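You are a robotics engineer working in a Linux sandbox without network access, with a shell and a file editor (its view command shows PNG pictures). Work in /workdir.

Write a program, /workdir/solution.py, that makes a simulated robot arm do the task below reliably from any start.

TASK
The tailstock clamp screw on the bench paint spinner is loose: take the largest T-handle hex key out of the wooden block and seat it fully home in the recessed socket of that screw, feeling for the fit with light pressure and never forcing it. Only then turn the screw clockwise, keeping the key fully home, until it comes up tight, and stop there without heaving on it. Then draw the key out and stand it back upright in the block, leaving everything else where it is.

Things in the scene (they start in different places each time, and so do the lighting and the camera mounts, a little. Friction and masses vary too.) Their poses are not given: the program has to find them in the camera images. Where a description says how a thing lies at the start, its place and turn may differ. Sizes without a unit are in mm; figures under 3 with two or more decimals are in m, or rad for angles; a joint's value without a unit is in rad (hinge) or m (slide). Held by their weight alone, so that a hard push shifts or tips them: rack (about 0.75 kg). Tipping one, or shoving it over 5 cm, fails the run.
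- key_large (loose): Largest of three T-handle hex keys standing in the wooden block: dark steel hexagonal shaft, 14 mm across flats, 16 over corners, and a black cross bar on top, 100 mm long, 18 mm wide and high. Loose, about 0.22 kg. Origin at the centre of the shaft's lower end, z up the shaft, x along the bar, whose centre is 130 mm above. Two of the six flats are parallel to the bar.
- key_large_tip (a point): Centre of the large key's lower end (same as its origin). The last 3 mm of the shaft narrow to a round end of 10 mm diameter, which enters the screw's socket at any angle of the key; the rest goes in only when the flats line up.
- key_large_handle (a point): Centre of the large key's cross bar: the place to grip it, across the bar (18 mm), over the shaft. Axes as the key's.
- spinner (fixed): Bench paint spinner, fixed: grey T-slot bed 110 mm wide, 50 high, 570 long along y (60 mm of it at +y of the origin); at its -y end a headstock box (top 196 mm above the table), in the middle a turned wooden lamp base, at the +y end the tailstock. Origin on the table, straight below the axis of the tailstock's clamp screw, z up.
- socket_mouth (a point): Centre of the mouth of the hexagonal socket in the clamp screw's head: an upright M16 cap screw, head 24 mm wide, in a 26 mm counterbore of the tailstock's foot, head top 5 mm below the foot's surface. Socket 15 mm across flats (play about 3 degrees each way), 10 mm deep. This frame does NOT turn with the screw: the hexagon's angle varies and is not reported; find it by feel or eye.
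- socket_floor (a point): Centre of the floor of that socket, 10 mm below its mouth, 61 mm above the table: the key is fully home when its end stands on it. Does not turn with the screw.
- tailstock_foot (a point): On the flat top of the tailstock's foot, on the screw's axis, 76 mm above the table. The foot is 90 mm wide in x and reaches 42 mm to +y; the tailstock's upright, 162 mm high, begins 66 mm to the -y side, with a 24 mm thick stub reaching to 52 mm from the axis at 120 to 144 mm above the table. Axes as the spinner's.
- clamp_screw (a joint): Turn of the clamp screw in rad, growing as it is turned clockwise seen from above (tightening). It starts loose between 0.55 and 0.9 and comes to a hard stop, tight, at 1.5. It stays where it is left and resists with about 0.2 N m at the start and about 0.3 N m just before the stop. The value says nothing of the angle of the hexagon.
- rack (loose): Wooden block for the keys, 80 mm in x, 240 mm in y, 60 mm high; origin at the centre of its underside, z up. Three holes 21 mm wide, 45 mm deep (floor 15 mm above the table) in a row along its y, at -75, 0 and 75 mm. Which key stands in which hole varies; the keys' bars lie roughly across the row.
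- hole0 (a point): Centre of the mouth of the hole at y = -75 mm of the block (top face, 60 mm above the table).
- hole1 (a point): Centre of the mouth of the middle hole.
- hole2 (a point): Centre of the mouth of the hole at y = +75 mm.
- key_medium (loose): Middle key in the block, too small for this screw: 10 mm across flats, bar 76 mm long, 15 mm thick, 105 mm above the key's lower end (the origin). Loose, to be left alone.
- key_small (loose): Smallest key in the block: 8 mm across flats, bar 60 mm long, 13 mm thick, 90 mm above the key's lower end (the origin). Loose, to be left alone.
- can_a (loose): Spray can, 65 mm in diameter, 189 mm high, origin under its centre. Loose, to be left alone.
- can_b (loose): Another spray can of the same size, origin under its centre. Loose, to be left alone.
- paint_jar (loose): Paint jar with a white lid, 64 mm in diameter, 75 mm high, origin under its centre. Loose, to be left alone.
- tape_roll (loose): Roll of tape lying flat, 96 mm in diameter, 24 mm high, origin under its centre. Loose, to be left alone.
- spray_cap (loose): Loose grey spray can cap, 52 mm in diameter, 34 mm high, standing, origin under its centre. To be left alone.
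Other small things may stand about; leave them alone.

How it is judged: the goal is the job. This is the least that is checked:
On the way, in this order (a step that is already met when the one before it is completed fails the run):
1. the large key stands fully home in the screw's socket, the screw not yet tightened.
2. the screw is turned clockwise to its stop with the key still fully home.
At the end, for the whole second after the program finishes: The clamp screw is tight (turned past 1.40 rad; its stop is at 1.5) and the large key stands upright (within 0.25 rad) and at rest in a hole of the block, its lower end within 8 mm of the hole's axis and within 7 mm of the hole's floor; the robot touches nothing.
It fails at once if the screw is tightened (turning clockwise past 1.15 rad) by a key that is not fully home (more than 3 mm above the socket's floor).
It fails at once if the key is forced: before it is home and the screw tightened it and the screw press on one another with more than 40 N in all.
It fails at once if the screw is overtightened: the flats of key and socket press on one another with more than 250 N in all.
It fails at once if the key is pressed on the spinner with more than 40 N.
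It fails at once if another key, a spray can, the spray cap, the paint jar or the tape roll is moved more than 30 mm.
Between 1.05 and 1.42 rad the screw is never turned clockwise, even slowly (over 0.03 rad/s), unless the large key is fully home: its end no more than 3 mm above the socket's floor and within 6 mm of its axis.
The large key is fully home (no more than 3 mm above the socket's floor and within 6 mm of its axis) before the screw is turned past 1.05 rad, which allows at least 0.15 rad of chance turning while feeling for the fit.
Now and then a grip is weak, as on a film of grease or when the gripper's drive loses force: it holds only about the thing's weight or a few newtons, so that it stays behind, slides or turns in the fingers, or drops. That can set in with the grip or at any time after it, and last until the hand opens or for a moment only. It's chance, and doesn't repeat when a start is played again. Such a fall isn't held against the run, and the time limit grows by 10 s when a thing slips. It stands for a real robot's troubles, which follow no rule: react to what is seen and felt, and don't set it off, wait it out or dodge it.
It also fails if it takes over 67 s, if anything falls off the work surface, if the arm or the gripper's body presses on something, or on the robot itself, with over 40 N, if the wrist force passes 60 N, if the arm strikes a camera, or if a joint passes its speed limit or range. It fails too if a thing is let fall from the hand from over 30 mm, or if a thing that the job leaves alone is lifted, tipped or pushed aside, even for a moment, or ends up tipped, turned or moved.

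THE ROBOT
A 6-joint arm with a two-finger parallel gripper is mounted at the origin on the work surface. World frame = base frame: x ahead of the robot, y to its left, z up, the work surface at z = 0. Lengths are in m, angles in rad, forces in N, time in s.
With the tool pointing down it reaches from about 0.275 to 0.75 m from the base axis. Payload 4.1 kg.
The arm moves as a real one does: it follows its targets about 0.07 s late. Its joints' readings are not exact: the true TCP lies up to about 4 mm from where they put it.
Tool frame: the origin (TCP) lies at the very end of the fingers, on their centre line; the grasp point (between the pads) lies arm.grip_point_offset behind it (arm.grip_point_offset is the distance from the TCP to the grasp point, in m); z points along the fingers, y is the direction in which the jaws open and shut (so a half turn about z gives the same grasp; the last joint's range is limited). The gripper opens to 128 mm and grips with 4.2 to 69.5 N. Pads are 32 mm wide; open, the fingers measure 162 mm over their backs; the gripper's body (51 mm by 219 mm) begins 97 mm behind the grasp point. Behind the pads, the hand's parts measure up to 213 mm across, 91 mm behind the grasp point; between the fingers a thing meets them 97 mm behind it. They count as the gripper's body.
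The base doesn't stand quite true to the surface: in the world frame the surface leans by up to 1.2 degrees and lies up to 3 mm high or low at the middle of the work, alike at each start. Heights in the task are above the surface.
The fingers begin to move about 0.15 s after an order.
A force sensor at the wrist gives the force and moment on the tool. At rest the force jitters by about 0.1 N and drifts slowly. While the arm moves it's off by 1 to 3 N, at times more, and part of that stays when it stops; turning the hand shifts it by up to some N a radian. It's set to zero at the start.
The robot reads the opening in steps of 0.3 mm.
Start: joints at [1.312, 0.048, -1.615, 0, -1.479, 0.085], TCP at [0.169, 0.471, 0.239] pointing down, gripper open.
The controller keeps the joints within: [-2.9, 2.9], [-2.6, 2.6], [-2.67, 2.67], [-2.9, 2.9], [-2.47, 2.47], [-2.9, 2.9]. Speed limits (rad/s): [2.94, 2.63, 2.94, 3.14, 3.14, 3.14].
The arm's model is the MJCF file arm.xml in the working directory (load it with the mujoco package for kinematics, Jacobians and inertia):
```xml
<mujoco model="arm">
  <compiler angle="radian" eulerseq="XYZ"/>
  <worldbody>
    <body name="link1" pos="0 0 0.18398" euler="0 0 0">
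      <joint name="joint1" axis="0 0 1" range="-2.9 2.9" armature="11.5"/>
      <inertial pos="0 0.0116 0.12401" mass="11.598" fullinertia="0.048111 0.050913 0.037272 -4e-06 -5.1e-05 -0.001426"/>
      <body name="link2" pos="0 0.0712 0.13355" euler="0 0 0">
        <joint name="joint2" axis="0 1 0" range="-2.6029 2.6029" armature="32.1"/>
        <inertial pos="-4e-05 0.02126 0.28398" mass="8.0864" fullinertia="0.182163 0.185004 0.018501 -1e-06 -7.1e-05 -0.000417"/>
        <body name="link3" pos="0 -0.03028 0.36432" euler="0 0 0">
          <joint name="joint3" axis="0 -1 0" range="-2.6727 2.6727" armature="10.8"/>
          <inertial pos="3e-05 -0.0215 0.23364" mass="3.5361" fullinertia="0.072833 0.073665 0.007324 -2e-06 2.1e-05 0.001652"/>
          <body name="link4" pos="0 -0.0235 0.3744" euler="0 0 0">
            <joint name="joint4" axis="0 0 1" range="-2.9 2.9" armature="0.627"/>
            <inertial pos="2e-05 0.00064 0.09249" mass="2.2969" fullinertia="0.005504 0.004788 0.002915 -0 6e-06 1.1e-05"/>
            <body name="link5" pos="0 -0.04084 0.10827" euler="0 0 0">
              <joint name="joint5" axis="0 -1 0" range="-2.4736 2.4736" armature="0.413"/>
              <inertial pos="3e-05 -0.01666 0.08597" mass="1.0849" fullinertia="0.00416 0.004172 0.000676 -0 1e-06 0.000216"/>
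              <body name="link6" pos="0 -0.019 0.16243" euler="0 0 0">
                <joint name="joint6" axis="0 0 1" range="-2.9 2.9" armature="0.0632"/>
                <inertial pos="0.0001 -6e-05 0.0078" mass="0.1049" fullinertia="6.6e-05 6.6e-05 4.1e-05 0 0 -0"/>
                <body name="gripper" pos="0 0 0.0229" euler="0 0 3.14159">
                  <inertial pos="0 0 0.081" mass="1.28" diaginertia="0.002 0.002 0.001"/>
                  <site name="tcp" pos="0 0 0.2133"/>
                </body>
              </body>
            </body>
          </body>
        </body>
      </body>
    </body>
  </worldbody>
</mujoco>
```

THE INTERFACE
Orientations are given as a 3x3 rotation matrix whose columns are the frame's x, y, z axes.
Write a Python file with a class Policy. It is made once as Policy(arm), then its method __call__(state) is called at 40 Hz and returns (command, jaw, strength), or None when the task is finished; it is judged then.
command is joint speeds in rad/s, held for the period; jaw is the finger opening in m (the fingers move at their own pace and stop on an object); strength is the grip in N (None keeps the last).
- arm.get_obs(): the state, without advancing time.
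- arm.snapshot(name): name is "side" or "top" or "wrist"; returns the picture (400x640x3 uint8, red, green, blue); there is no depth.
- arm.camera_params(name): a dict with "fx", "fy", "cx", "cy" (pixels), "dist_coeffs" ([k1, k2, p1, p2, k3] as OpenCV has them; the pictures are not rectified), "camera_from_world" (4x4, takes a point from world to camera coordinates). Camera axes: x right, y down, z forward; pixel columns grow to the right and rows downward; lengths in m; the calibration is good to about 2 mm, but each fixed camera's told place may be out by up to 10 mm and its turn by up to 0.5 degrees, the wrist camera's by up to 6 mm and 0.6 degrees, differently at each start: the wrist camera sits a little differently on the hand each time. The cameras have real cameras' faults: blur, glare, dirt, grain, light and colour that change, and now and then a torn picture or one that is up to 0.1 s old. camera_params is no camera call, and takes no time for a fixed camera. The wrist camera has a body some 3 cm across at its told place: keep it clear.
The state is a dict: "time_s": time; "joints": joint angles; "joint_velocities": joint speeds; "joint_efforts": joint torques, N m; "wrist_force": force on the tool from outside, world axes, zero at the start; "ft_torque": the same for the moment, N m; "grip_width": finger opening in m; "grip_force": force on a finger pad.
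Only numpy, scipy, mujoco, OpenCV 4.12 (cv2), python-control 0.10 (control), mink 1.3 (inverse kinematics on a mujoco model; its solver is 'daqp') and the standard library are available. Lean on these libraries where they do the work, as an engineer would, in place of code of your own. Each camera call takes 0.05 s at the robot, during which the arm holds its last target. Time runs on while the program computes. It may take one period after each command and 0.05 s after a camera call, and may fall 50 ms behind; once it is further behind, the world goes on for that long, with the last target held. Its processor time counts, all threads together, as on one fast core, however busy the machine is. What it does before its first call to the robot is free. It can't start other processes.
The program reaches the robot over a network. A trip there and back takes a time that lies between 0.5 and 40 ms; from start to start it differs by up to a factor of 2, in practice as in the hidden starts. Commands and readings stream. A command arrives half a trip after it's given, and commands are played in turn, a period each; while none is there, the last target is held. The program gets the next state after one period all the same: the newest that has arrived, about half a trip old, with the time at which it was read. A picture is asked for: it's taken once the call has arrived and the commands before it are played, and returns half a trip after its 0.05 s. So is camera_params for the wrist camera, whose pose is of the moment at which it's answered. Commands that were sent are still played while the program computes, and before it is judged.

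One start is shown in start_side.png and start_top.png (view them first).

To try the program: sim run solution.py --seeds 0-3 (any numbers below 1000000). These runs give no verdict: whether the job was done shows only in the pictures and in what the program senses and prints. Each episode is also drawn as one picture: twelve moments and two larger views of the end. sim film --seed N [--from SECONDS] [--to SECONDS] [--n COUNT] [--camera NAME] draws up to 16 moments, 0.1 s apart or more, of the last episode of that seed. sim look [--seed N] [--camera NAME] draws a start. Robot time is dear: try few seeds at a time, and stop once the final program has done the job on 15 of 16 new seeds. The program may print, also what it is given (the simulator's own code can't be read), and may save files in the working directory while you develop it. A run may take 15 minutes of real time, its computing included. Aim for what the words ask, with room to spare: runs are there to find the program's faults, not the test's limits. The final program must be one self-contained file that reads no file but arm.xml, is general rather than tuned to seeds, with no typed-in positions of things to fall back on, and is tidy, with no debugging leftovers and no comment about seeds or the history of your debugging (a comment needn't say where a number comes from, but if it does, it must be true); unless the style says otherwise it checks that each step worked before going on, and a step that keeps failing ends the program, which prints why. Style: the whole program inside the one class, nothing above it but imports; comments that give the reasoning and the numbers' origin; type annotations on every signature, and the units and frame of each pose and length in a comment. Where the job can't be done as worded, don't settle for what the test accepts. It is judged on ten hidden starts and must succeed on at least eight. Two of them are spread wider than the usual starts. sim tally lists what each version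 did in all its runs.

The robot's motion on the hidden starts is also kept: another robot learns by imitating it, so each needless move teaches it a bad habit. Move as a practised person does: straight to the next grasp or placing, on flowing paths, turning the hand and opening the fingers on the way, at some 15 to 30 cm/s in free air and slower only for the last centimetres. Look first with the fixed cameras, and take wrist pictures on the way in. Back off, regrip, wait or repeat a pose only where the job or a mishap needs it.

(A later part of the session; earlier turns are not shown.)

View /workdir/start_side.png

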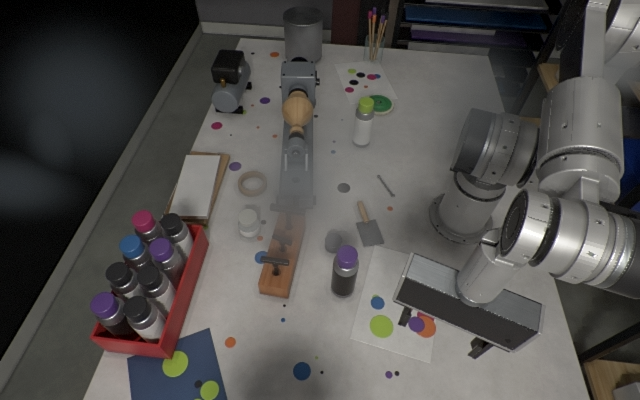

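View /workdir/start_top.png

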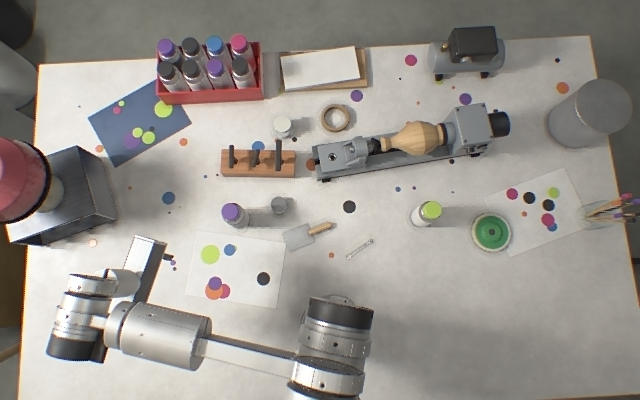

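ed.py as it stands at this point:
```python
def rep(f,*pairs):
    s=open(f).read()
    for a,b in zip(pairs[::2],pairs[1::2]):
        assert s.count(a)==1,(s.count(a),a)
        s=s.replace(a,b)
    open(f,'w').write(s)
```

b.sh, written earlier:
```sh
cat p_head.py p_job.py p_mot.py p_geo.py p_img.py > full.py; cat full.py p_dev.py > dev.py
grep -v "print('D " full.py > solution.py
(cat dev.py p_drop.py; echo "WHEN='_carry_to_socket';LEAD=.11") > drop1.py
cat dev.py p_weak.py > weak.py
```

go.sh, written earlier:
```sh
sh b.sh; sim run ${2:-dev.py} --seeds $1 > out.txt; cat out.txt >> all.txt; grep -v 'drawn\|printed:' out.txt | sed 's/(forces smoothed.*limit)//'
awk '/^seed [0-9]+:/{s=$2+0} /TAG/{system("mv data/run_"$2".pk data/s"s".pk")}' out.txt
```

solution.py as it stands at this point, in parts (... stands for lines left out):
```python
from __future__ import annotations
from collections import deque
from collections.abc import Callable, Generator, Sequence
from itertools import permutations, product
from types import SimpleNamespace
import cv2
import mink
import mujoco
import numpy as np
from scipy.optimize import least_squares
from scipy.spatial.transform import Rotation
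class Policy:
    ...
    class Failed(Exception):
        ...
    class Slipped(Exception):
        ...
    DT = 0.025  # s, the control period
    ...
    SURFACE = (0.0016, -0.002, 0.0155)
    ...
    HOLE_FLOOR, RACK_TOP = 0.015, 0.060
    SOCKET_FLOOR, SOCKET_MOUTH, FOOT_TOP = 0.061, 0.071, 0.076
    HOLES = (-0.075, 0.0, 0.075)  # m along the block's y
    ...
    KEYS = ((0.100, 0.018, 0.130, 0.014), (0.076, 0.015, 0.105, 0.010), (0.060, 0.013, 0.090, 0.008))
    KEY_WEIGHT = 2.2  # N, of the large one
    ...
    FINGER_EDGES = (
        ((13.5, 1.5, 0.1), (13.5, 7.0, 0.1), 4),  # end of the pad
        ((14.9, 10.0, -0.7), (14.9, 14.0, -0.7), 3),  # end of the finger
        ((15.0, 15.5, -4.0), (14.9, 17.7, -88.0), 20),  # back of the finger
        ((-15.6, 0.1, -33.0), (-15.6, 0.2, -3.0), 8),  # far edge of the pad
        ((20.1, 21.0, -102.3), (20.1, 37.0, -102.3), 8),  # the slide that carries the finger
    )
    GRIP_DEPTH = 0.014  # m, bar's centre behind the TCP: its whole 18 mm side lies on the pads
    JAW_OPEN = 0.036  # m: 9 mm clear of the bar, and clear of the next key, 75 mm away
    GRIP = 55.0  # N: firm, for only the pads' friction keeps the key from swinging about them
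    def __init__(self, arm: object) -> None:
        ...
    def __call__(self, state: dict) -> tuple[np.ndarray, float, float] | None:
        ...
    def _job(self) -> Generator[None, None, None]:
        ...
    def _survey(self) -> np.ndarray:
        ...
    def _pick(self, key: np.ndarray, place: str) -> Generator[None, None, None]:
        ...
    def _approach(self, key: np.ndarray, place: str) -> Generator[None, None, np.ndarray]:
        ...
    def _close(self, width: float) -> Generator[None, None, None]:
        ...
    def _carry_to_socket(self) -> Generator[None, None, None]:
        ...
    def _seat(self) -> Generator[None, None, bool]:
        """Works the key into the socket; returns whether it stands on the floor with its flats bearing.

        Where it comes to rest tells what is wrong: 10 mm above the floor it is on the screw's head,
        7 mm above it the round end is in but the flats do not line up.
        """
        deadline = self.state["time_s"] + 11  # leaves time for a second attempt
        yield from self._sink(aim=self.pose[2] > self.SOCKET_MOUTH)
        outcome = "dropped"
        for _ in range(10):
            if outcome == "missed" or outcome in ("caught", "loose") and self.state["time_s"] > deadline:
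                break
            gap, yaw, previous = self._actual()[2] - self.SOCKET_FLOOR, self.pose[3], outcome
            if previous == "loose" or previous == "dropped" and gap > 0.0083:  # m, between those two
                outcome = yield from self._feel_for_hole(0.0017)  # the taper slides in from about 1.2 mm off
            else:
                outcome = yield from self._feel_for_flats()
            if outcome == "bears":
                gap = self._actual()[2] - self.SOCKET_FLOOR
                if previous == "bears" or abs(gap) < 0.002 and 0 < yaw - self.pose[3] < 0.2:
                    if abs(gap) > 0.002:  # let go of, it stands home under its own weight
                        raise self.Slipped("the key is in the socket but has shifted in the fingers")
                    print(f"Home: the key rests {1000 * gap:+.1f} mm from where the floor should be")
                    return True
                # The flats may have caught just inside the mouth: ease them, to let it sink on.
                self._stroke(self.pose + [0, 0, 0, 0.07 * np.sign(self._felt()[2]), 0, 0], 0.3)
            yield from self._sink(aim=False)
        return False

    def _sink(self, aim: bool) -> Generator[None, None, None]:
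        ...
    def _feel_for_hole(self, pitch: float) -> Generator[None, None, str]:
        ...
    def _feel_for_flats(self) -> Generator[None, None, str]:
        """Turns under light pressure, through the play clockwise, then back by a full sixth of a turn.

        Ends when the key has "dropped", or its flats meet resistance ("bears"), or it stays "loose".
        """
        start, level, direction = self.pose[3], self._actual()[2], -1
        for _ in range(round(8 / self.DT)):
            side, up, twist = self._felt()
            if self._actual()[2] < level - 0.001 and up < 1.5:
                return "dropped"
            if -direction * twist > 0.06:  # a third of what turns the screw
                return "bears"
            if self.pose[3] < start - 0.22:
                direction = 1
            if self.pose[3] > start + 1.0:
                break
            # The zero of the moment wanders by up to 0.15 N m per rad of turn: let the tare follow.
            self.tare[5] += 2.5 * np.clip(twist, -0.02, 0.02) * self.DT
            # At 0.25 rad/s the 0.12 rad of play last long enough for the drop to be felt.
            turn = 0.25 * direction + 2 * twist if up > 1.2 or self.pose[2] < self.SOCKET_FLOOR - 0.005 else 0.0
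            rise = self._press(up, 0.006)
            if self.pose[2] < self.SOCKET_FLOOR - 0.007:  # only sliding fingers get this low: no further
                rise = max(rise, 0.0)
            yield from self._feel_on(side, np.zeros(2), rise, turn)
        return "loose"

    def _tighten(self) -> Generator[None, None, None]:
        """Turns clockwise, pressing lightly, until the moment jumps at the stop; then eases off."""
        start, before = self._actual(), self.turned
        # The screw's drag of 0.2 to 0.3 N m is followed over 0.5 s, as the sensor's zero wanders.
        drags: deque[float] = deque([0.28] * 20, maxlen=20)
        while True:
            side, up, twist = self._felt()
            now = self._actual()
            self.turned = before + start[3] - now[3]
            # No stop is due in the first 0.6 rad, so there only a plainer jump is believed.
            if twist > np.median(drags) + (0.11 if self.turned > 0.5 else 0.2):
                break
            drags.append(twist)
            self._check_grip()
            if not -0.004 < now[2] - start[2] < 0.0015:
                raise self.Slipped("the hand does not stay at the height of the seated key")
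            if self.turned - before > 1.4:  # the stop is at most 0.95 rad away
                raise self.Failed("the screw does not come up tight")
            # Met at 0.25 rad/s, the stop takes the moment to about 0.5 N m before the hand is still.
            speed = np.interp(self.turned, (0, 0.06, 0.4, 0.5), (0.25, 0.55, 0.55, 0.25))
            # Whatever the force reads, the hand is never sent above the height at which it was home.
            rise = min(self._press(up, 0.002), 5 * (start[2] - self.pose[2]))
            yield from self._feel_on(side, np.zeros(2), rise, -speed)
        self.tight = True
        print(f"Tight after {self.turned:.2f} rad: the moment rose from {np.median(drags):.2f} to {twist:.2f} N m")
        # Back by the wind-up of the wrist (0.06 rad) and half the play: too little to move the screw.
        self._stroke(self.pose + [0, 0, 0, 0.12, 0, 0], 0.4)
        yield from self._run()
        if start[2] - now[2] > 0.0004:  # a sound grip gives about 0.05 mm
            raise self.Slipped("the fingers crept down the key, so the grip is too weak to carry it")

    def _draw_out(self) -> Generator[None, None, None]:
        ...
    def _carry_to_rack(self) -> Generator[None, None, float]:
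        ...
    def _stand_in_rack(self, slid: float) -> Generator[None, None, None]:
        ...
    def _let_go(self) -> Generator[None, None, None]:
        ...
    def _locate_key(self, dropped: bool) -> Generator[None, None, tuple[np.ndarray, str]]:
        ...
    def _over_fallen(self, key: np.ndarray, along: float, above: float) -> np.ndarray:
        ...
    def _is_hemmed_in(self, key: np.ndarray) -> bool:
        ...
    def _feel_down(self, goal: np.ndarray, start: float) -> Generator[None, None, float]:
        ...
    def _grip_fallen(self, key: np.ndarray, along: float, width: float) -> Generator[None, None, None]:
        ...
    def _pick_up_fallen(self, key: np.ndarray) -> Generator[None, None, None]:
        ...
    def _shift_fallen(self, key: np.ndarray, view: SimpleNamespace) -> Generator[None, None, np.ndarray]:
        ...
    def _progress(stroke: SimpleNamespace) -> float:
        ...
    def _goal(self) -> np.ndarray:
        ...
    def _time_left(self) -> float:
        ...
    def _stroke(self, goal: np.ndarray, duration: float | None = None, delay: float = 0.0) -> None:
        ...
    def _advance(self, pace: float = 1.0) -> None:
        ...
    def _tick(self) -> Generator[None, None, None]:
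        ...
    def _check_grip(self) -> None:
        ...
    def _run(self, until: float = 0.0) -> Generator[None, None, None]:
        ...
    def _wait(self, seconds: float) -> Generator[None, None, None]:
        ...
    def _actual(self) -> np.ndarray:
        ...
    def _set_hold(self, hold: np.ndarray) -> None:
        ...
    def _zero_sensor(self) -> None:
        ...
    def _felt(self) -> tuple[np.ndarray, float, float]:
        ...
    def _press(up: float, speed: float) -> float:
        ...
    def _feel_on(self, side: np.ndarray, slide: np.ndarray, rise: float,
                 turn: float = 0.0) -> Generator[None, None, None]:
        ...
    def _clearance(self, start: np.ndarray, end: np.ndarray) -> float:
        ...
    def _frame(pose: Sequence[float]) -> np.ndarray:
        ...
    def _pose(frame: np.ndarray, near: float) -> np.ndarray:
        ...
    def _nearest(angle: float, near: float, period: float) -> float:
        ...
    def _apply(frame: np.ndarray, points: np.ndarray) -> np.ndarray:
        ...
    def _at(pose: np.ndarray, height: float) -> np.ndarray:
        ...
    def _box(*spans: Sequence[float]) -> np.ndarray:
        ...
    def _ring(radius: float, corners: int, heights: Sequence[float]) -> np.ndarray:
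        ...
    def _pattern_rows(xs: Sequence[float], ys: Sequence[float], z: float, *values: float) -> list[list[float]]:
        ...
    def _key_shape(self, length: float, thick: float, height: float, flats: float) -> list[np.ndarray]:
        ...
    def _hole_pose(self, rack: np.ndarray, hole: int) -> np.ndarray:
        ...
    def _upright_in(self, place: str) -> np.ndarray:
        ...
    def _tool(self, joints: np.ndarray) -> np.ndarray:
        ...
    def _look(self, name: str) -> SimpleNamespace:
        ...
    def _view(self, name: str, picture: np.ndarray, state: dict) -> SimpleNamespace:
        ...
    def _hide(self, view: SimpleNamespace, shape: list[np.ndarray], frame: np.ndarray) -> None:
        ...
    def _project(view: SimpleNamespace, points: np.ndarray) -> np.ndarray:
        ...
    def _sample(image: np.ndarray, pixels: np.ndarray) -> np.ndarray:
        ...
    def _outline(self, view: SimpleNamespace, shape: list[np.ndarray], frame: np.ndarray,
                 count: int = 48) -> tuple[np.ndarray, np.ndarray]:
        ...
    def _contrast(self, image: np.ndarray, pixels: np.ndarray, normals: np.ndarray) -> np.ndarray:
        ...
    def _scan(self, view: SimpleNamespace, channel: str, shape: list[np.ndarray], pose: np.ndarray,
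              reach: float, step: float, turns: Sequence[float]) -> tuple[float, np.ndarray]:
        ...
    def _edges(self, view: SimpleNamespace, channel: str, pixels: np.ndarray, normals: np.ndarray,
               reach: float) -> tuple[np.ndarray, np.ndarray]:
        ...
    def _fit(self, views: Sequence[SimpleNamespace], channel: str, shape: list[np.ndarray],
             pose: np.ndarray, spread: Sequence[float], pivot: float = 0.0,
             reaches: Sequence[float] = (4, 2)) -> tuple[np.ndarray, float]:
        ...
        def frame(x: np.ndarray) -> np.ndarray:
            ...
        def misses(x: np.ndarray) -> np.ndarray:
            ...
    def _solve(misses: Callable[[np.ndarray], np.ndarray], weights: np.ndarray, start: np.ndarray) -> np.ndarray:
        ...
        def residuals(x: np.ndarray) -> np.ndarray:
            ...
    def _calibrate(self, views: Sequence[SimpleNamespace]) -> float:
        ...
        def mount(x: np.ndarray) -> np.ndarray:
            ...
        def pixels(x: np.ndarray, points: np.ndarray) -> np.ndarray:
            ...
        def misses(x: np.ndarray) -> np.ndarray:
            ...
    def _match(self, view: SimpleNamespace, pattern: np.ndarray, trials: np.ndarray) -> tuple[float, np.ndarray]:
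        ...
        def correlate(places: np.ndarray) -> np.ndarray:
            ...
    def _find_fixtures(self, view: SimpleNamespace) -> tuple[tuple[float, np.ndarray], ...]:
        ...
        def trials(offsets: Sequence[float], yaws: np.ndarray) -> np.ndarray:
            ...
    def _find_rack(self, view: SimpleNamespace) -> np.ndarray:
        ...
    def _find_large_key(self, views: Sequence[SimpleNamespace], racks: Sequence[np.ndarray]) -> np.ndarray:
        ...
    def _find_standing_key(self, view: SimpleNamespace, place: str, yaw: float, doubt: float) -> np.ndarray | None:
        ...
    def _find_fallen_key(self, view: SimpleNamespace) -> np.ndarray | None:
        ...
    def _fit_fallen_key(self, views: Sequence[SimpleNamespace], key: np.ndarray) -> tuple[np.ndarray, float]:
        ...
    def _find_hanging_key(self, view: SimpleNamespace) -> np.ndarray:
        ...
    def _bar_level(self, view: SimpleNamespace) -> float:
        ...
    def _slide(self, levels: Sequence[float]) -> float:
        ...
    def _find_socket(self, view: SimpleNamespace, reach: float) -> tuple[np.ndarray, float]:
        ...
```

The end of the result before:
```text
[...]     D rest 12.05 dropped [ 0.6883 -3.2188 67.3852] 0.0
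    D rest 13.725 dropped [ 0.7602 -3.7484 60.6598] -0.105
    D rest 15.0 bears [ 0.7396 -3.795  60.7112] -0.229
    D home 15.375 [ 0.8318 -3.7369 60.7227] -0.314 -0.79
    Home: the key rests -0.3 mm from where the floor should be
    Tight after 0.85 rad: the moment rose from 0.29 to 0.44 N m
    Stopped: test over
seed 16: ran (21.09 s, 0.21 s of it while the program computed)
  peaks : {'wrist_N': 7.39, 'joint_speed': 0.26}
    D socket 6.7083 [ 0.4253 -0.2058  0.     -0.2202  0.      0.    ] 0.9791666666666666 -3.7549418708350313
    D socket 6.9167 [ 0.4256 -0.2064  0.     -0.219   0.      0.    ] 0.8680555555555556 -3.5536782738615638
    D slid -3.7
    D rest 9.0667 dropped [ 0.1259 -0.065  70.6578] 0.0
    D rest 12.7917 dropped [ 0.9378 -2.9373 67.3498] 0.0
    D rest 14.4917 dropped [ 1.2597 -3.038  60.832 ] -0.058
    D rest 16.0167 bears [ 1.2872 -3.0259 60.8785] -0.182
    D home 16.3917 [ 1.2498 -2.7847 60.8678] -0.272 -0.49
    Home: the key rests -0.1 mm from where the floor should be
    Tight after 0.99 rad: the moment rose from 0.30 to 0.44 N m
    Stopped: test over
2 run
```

```bash
cd /workdir; python - <<'E'
from ed import rep
rep('p_job.py',"start - 0.22:","start - 0.3:","yaw - self.pose[3] < 0.2:","yaw - self.pose[3] < 0.27:","the 0.12 rad of play last long","the play, felt as about 0.2 rad in all, lasts long","0.07 * np.sign","0.1 * np.sign","and half the play: too little","and into the play: too little","                if previous == \"bears\" or abs","                # Home if it rested at the floor's height before the play was taken up, or sank no further.\n                if previous == \"bears\" or abs")
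E
sh b.sh; awk 'length>120{print FNR}' solution.py; grep -n "print(\|lambda\|seed" solution.py; sh go.sh 100-107 solution.py; cp out.txt f1.txt
```

```text
137:            print(f"Stopped: {reason}")
163:                            print("The key did not go home; putting it back")
170:                print(f"Mishap at {self.state['time_s']:.1f} s: {mishap}")
175:                print("Done: the screw is tight and the key stands in the block")
317:                    print(f"Home: the key rests {1000 * gap:+.1f} mm from where the floor should be")
422:        print(f"Tight after {self.turned:.2f} rad: the moment rose from {np.median(drags):.2f} to {twist:.2f} N m")
1061:        self.hole = max(permutations(range(3)), key=lambda holes: scores[:, range(3), holes].sum())[0]
seed 100: ran (21.66 s, 0.16 s of it while the program computed)
  peaks : {'wrist_N': 7.24, 'joint_speed': 0.21}
    Home: the key rests -0.2 mm from where the floor should be
    Tight after 0.77 rad: the moment rose from 0.28 to 0.44 N m
    Done: the screw is tight and the key stands in the block
seed 101: ran (21.97 s, 0.21 s of it while the program computed)
  peaks : {'wrist_N': 3.47, 'joint_speed': 0.27}
    Home: the key rests +0.2 mm from where the floor should be
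    Tight after 0.67 rad: the moment rose from 0.37 to 0.53 N m
    Done: the screw is tight and the key stands in the block
seed 102: ran (20.52 s, 0.17 s of it while the program computed)
  peaks : {'wrist_N': 7.28, 'joint_speed': 0.29}
    Home: the key rests -0.2 mm from where the floor should be
    Tight after 0.66 rad: the moment rose from 0.29 to 0.42 N m
    Done: the screw is tight and the key stands in the block
seed 103: ran (22.57 s, 0.16 s of it while the program computed)
  peaks : {'wrist_N': 7.05, 'joint_speed': 0.25}
    Home: the key rests -0.4 mm from where the floor should be
    Tight after 0.76 rad: the moment rose from 0.25 to 0.40 N m
    Done: the screw is tight and the key stands in the block
seed 104: ran (22.12 s, 0.13 s of it while the program computed)
  peaks : {'wrist_N': 6.39, 'joint_speed': 0.22}
    Home: the key rests -0.0 mm from where the floor should be
    Tight after 0.78 rad: the moment rose from 0.32 to 0.46 N m
    Done: the screw is tight and the key stands in the block
seed 105: ran (22.04 s, 0.16 s of it while the program computed)
  peaks : {'wrist_N': 7.22, 'joint_speed': 0.46}
    Home: the key rests -0.1 mm from where the floor should be
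    Tight after 0.79 rad: the moment rose from 0.29 to 0.45 N m
    Done: the screw is tight and the key stands in the block
seed 106: ran (25.31 s, 0.16 s of it while the program computed)
  peaks : {'wrist_N': 8.06, 'joint_speed': 0.45}
    Mishap at 10.9 s: the key is in the socket but has shifted in the fingers
    Home: the key rests -0.1 mm from where the floor should be
    Tight after 0.89 rad: the moment rose from 0.31 to 0.43 N m
    Done: the screw is tight and the key stands in the block
seed 107: ran (26.51 s, 0.17 s of it while the program computed)
  peaks : {'wrist_N': 5.87, 'joint_speed': 0.33}
    Mishap at 11.7 s: the key is in the socket but has shifted in the fingers
    Home: the key rests -0.1 mm from where the floor should be
    Tight after 0.95 rad: the moment rose from 0.26 to 0.39 N m
    Done: the screw is tight and the key stands in the block
8 run
```

```bash
cd /workdir; sh go.sh 108-115 solution.py; python -c "
import cv2,re,numpy as np
F=re.findall(r'/workdir/pics.*png',open('f1.txt').read()+open('out.txt').read());V=[cv2.resize(cv2.imread(f)[675:],(660,248),interpolation=cv2.INTER_AREA) for f in F];V+=[V[0]*0]*(18-len(V));print(len(F));cv2.imwrite('m.png',np.vstack([np.hstack(V[i:i+3]) for i in range(0,18,3)]))"; sim tally | tail -8
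```

View /workdir/m.png

```text
seed 108: ran (22.45 s, 0.16 s of it while the program computed)
  peaks : {'wrist_N': 8.55, 'joint_speed': 0.28}
    Home: the key rests +0.1 mm from where the floor should be
    Tight after 0.85 rad: the moment rose from 0.29 to 0.40 N m
    Done: the screw is tight and the key stands in the block
seed 109: ran (23.12 s, 0.17 s of it while the program computed)
  peaks : {'wrist_N': 6.95, 'joint_speed': 0.28}
    Home: the key rests -0.1 mm from where the floor should be
    Tight after 0.82 rad: the moment rose from 0.31 to 0.42 N m
    Done: the screw is tight and the key stands in the block
seed 110: ran (27.32 s, 0.16 s of it while the program computed)
  peaks : {'wrist_N': 10.05, 'joint_speed': 0.3}
    Mishap at 4.3 s: the key has left the fingers
    Home: the key rests +0.2 mm from where the floor should be
    Tight after 0.97 rad: the moment rose from 0.22 to 0.34 N m
    Done: the screw is tight and the key stands in the block
seed 111: ran (23.37 s, 0.18 s of it while the program computed)
  peaks : {'wrist_N': 7.29, 'joint_speed': 0.3}
    Home: the key rests -0.4 mm from where the floor should be
    Tight after 0.92 rad: the moment rose from 0.29 to 0.44 N m
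    Done: the screw is tight and the key stands in the block
seed 112: ran (21.97 s, 0.15 s of it while the program computed)
  peaks : {'wrist_N': 7.9, 'joint_speed': 0.21}
    Home: the key rests -0.2 mm from where the floor should be
    Tight after 0.90 rad: the moment rose from 0.31 to 0.43 N m
    Done: the screw is tight and the key stands in the block
seed 113: ran (24.63 s, 0.16 s of it while the program computed)
  peaks : {'wrist_N': 7.36, 'joint_speed': 0.4}
    Home: the key rests -0.2 mm from where the floor should be
    Tight after 0.99 rad: the moment rose from 0.44 to 0.56 N m
    Stopped: the key is nowhere to be seen
seed 114: ran (20.65 s, 0.15 s of it while the program computed)
  peaks : {'wrist_N': 9.39, 'joint_speed': 0.24}
    Home: the key rests +0.2 mm from where the floor should be
    Tight after 0.70 rad: the moment rose from 0.34 to 0.49 N m
    Done: the screw is tight and the key stands in the block
seed 115: ran (24.37 s, 0.18 s of it while the program computed)
  peaks : {'wrist_N': 4.6, 'joint_speed': 0.24}
    Home: the key rests -0.4 mm from where the floor should be
    Tight after 0.93 rad: the moment rose from 0.34 to 0.49 N m
    Done: the screw is tight and the key stands in the block
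8 run
16
version 13, weak.py: 1 runs, on seeds 9; peak wrist force 22 N, highest fall 0 mm, largest shift of a thing to be left alone 5 mm
version 14, dev.py: 8 runs, on seeds 9-16; peak wrist force 10 N, highest fall 0 mm, largest shift of a thing to be left alone 0 mm
version 15, bad.py: 2 runs, on seeds 11-12; peak wrist force 22 N, highest fall 0 mm, largest shift of a thing to be left alone 0 mm
version 16, bad.py: 2 runs, on seeds 11-12; peak wrist force 8 N, highest fall 0 mm, largest shift of a thing to be left alone 0 mm
version 17, bad.py: 2 runs, on seeds 12,14; peak wrist force 8 N, highest fall 0 mm, largest shift of a thing to be left alone 0 mm
version 18, bad.py: 1 runs, on seeds 12; peak wrist force 6 N, highest fall 0 mm, largest shift of a thing to be left alone 0 mm
version 19, bad.py: 2 runs, on seeds 15-16; peak wrist force 8 N, highest fall 0 mm, largest shift of a thing to be left alone 0 mm
version 20, solution.py as it stands: 16 runs, on seeds 100-115; peak wrist force 10 N, highest fall 0 mm, largest shift of a thing to be left alone 0 mm
```

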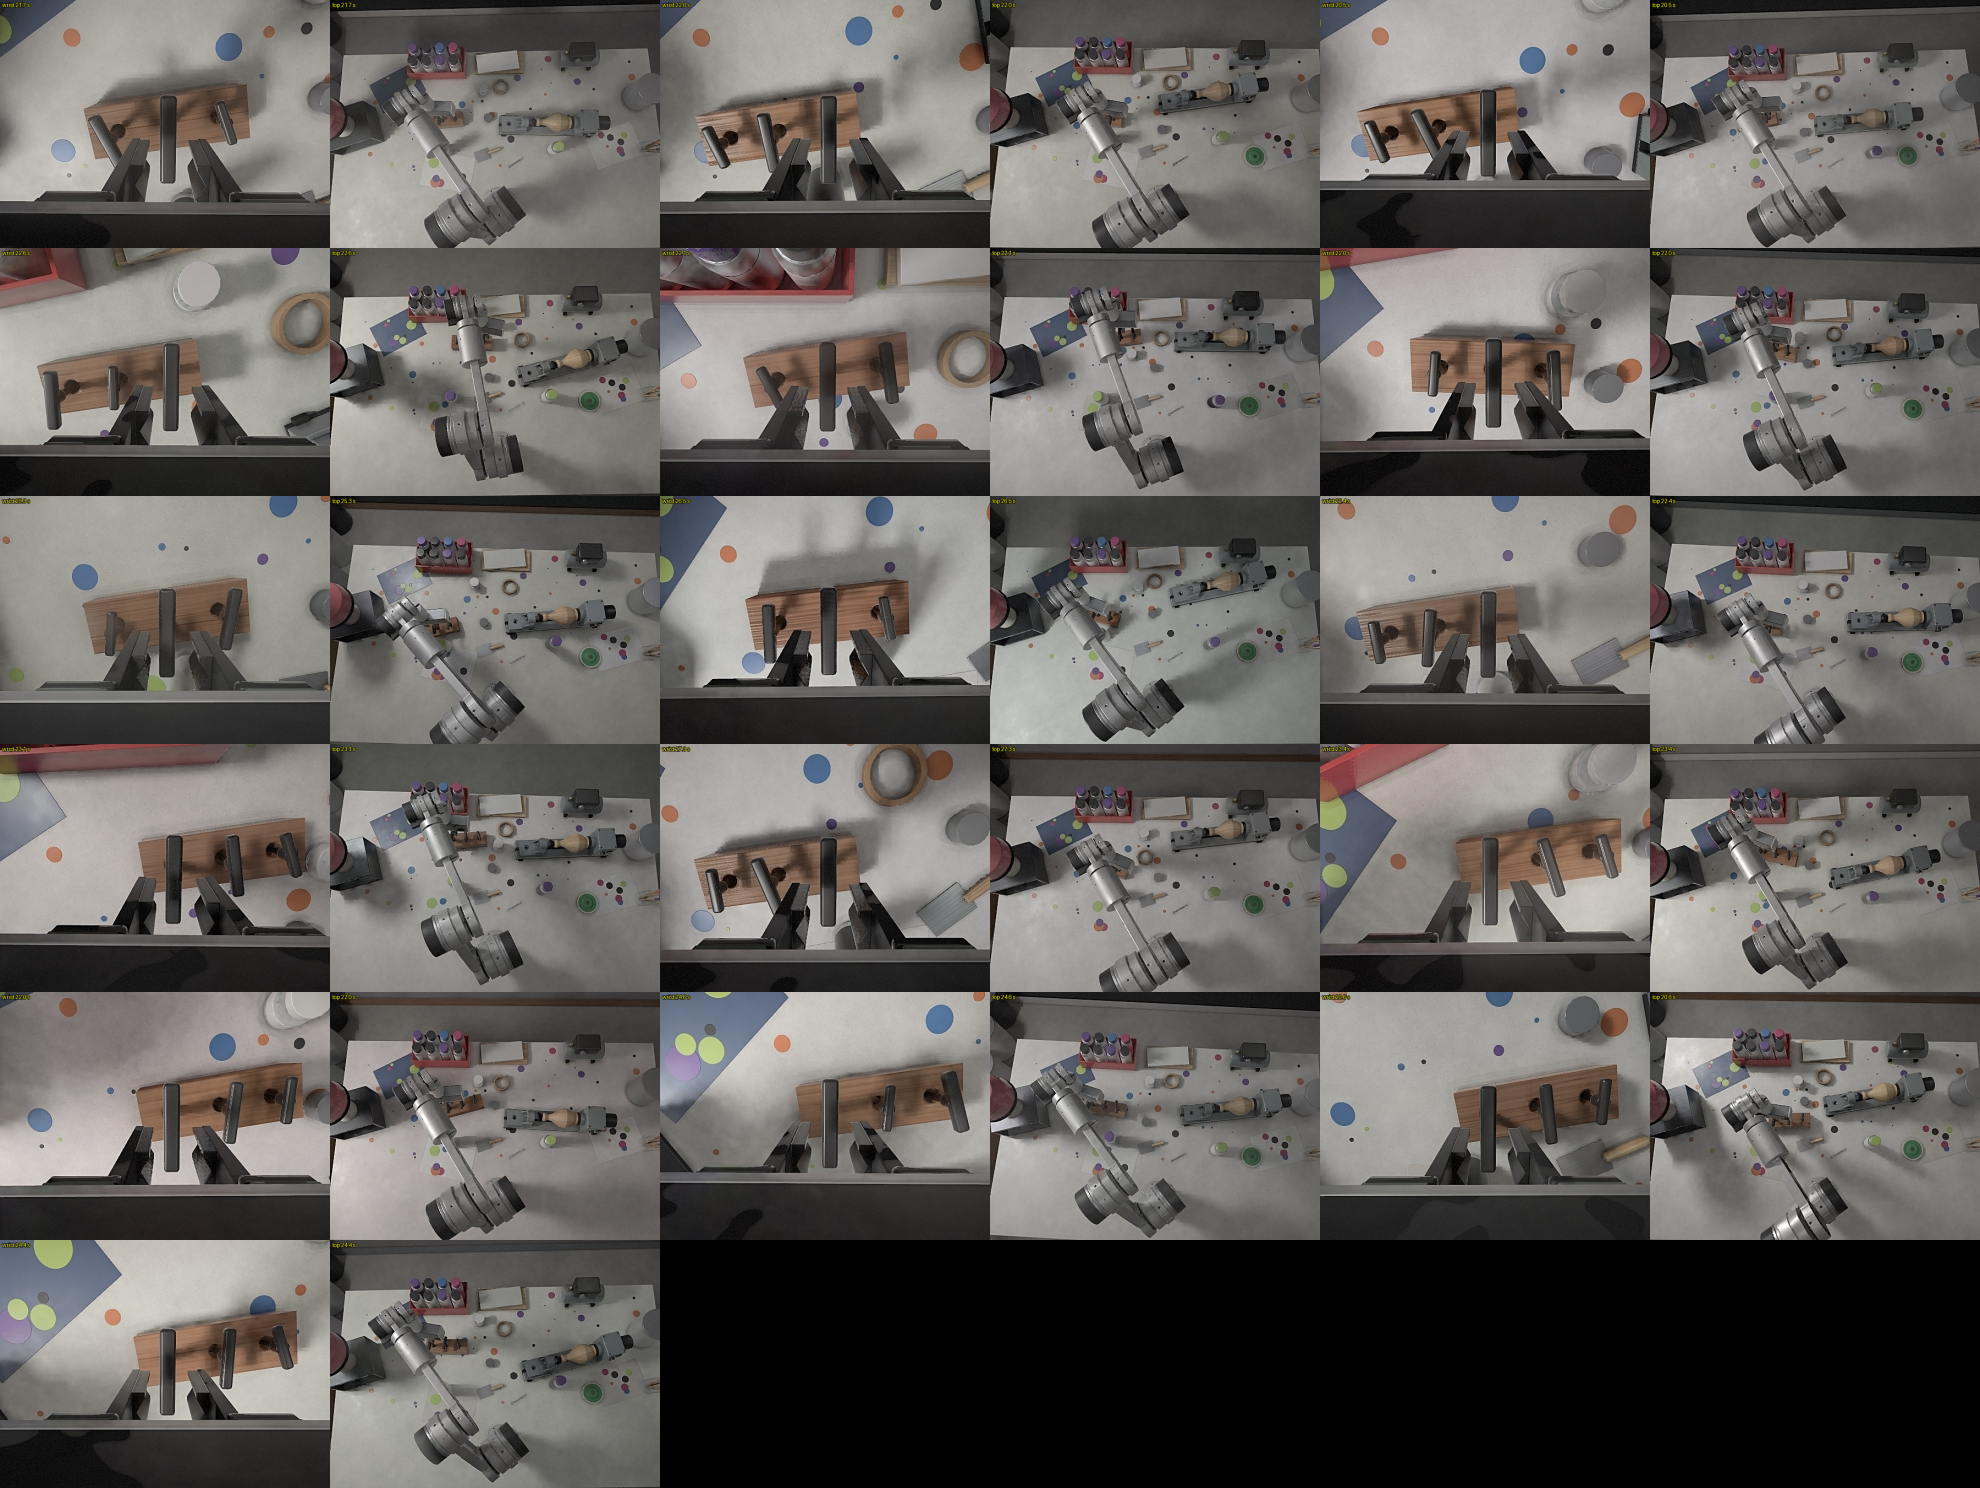

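```bash
cd /workdir; sim tally; cp $(sim film --seed 113 --from 21.5 --to 24.6 --n 4 --camera wrist | grep -o '/workdir.*png') m.png; grep -c "print('D\|pickle\|debug" solution.py; grep -n "open(\|from_xml" solution.py
```

View /workdir/m.png

```text
versions 1-8: 18 runs
version 9, drop1.py: 3 runs, on seeds 3,5-6; peak wrist force 18 N, highest fall 104 mm, largest shift of a thing to be left alone 3 mm
version 10, drop2.py: 2 runs, on seeds 7-8; peak wrist force 67 N, highest fall 121 mm, largest shift of a thing to be left alone 31 mm
version 11, drop1.py: 1 runs, on seeds 6; peak wrist force 39 N, highest fall 81 mm, largest shift of a thing to be left alone 0 mm
version 12, drop2.py: 2 runs, on seeds 7-8; peak wrist force 7 N, highest fall 104 mm, largest shift of a thing to be left alone 12 mm
version 13, weak.py: 1 runs, on seeds 9; peak wrist force 22 N, highest fall 0 mm, largest shift of a thing to be left alone 5 mm
version 14, dev.py: 8 runs, on seeds 9-16; peak wrist force 10 N, highest fall 0 mm, largest shift of a thing to be left alone 0 mm
version 15, bad.py: 2 runs, on seeds 11-12; peak wrist force 22 N, highest fall 0 mm, largest shift of a thing to be left alone 0 mm
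version 16, bad.py: 2 runs, on seeds 11-12; peak wrist force 8 N, highest fall 0 mm, largest shift of a thing to be left alone 0 mm
version 17, bad.py: 2 runs, on seeds 12,14; peak wrist force 8 N, highest fall 0 mm, largest shift of a thing to be left alone 0 mm
version 18, bad.py: 1 runs, on seeds 12; peak wrist force 6 N, highest fall 0 mm, largest shift of a thing to be left alone 0 mm
version 19, bad.py: 2 runs, on seeds 15-16; peak wrist force 8 N, highest fall 0 mm, largest shift of a thing to be left alone 0 mm
version 20, solution.py as it stands: 16 runs, on seeds 100-115; peak wrist force 10 N, highest fall 0 mm, largest shift of a thing to be left alone 0 mm
0
67:        model = mujoco.MjModel.from_xml_path("arm.xml")
```

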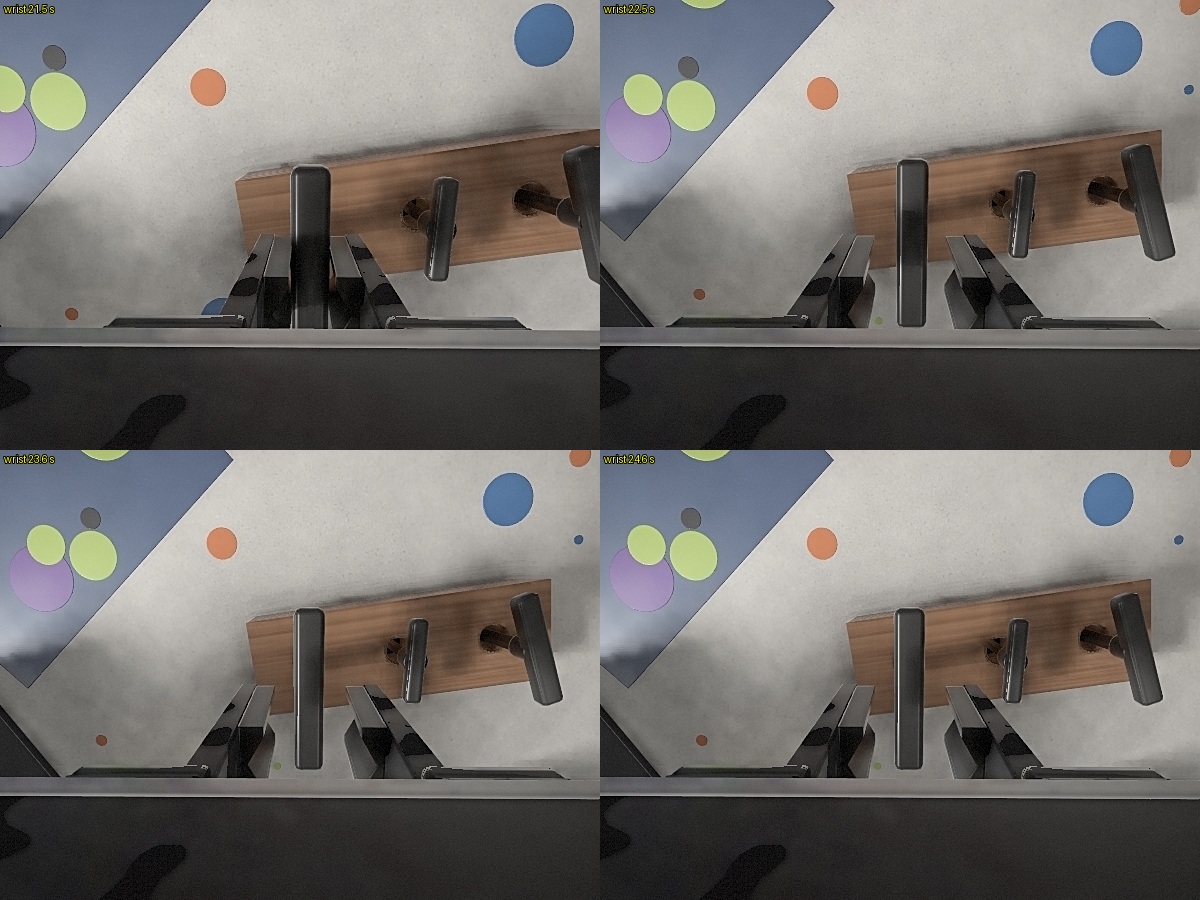

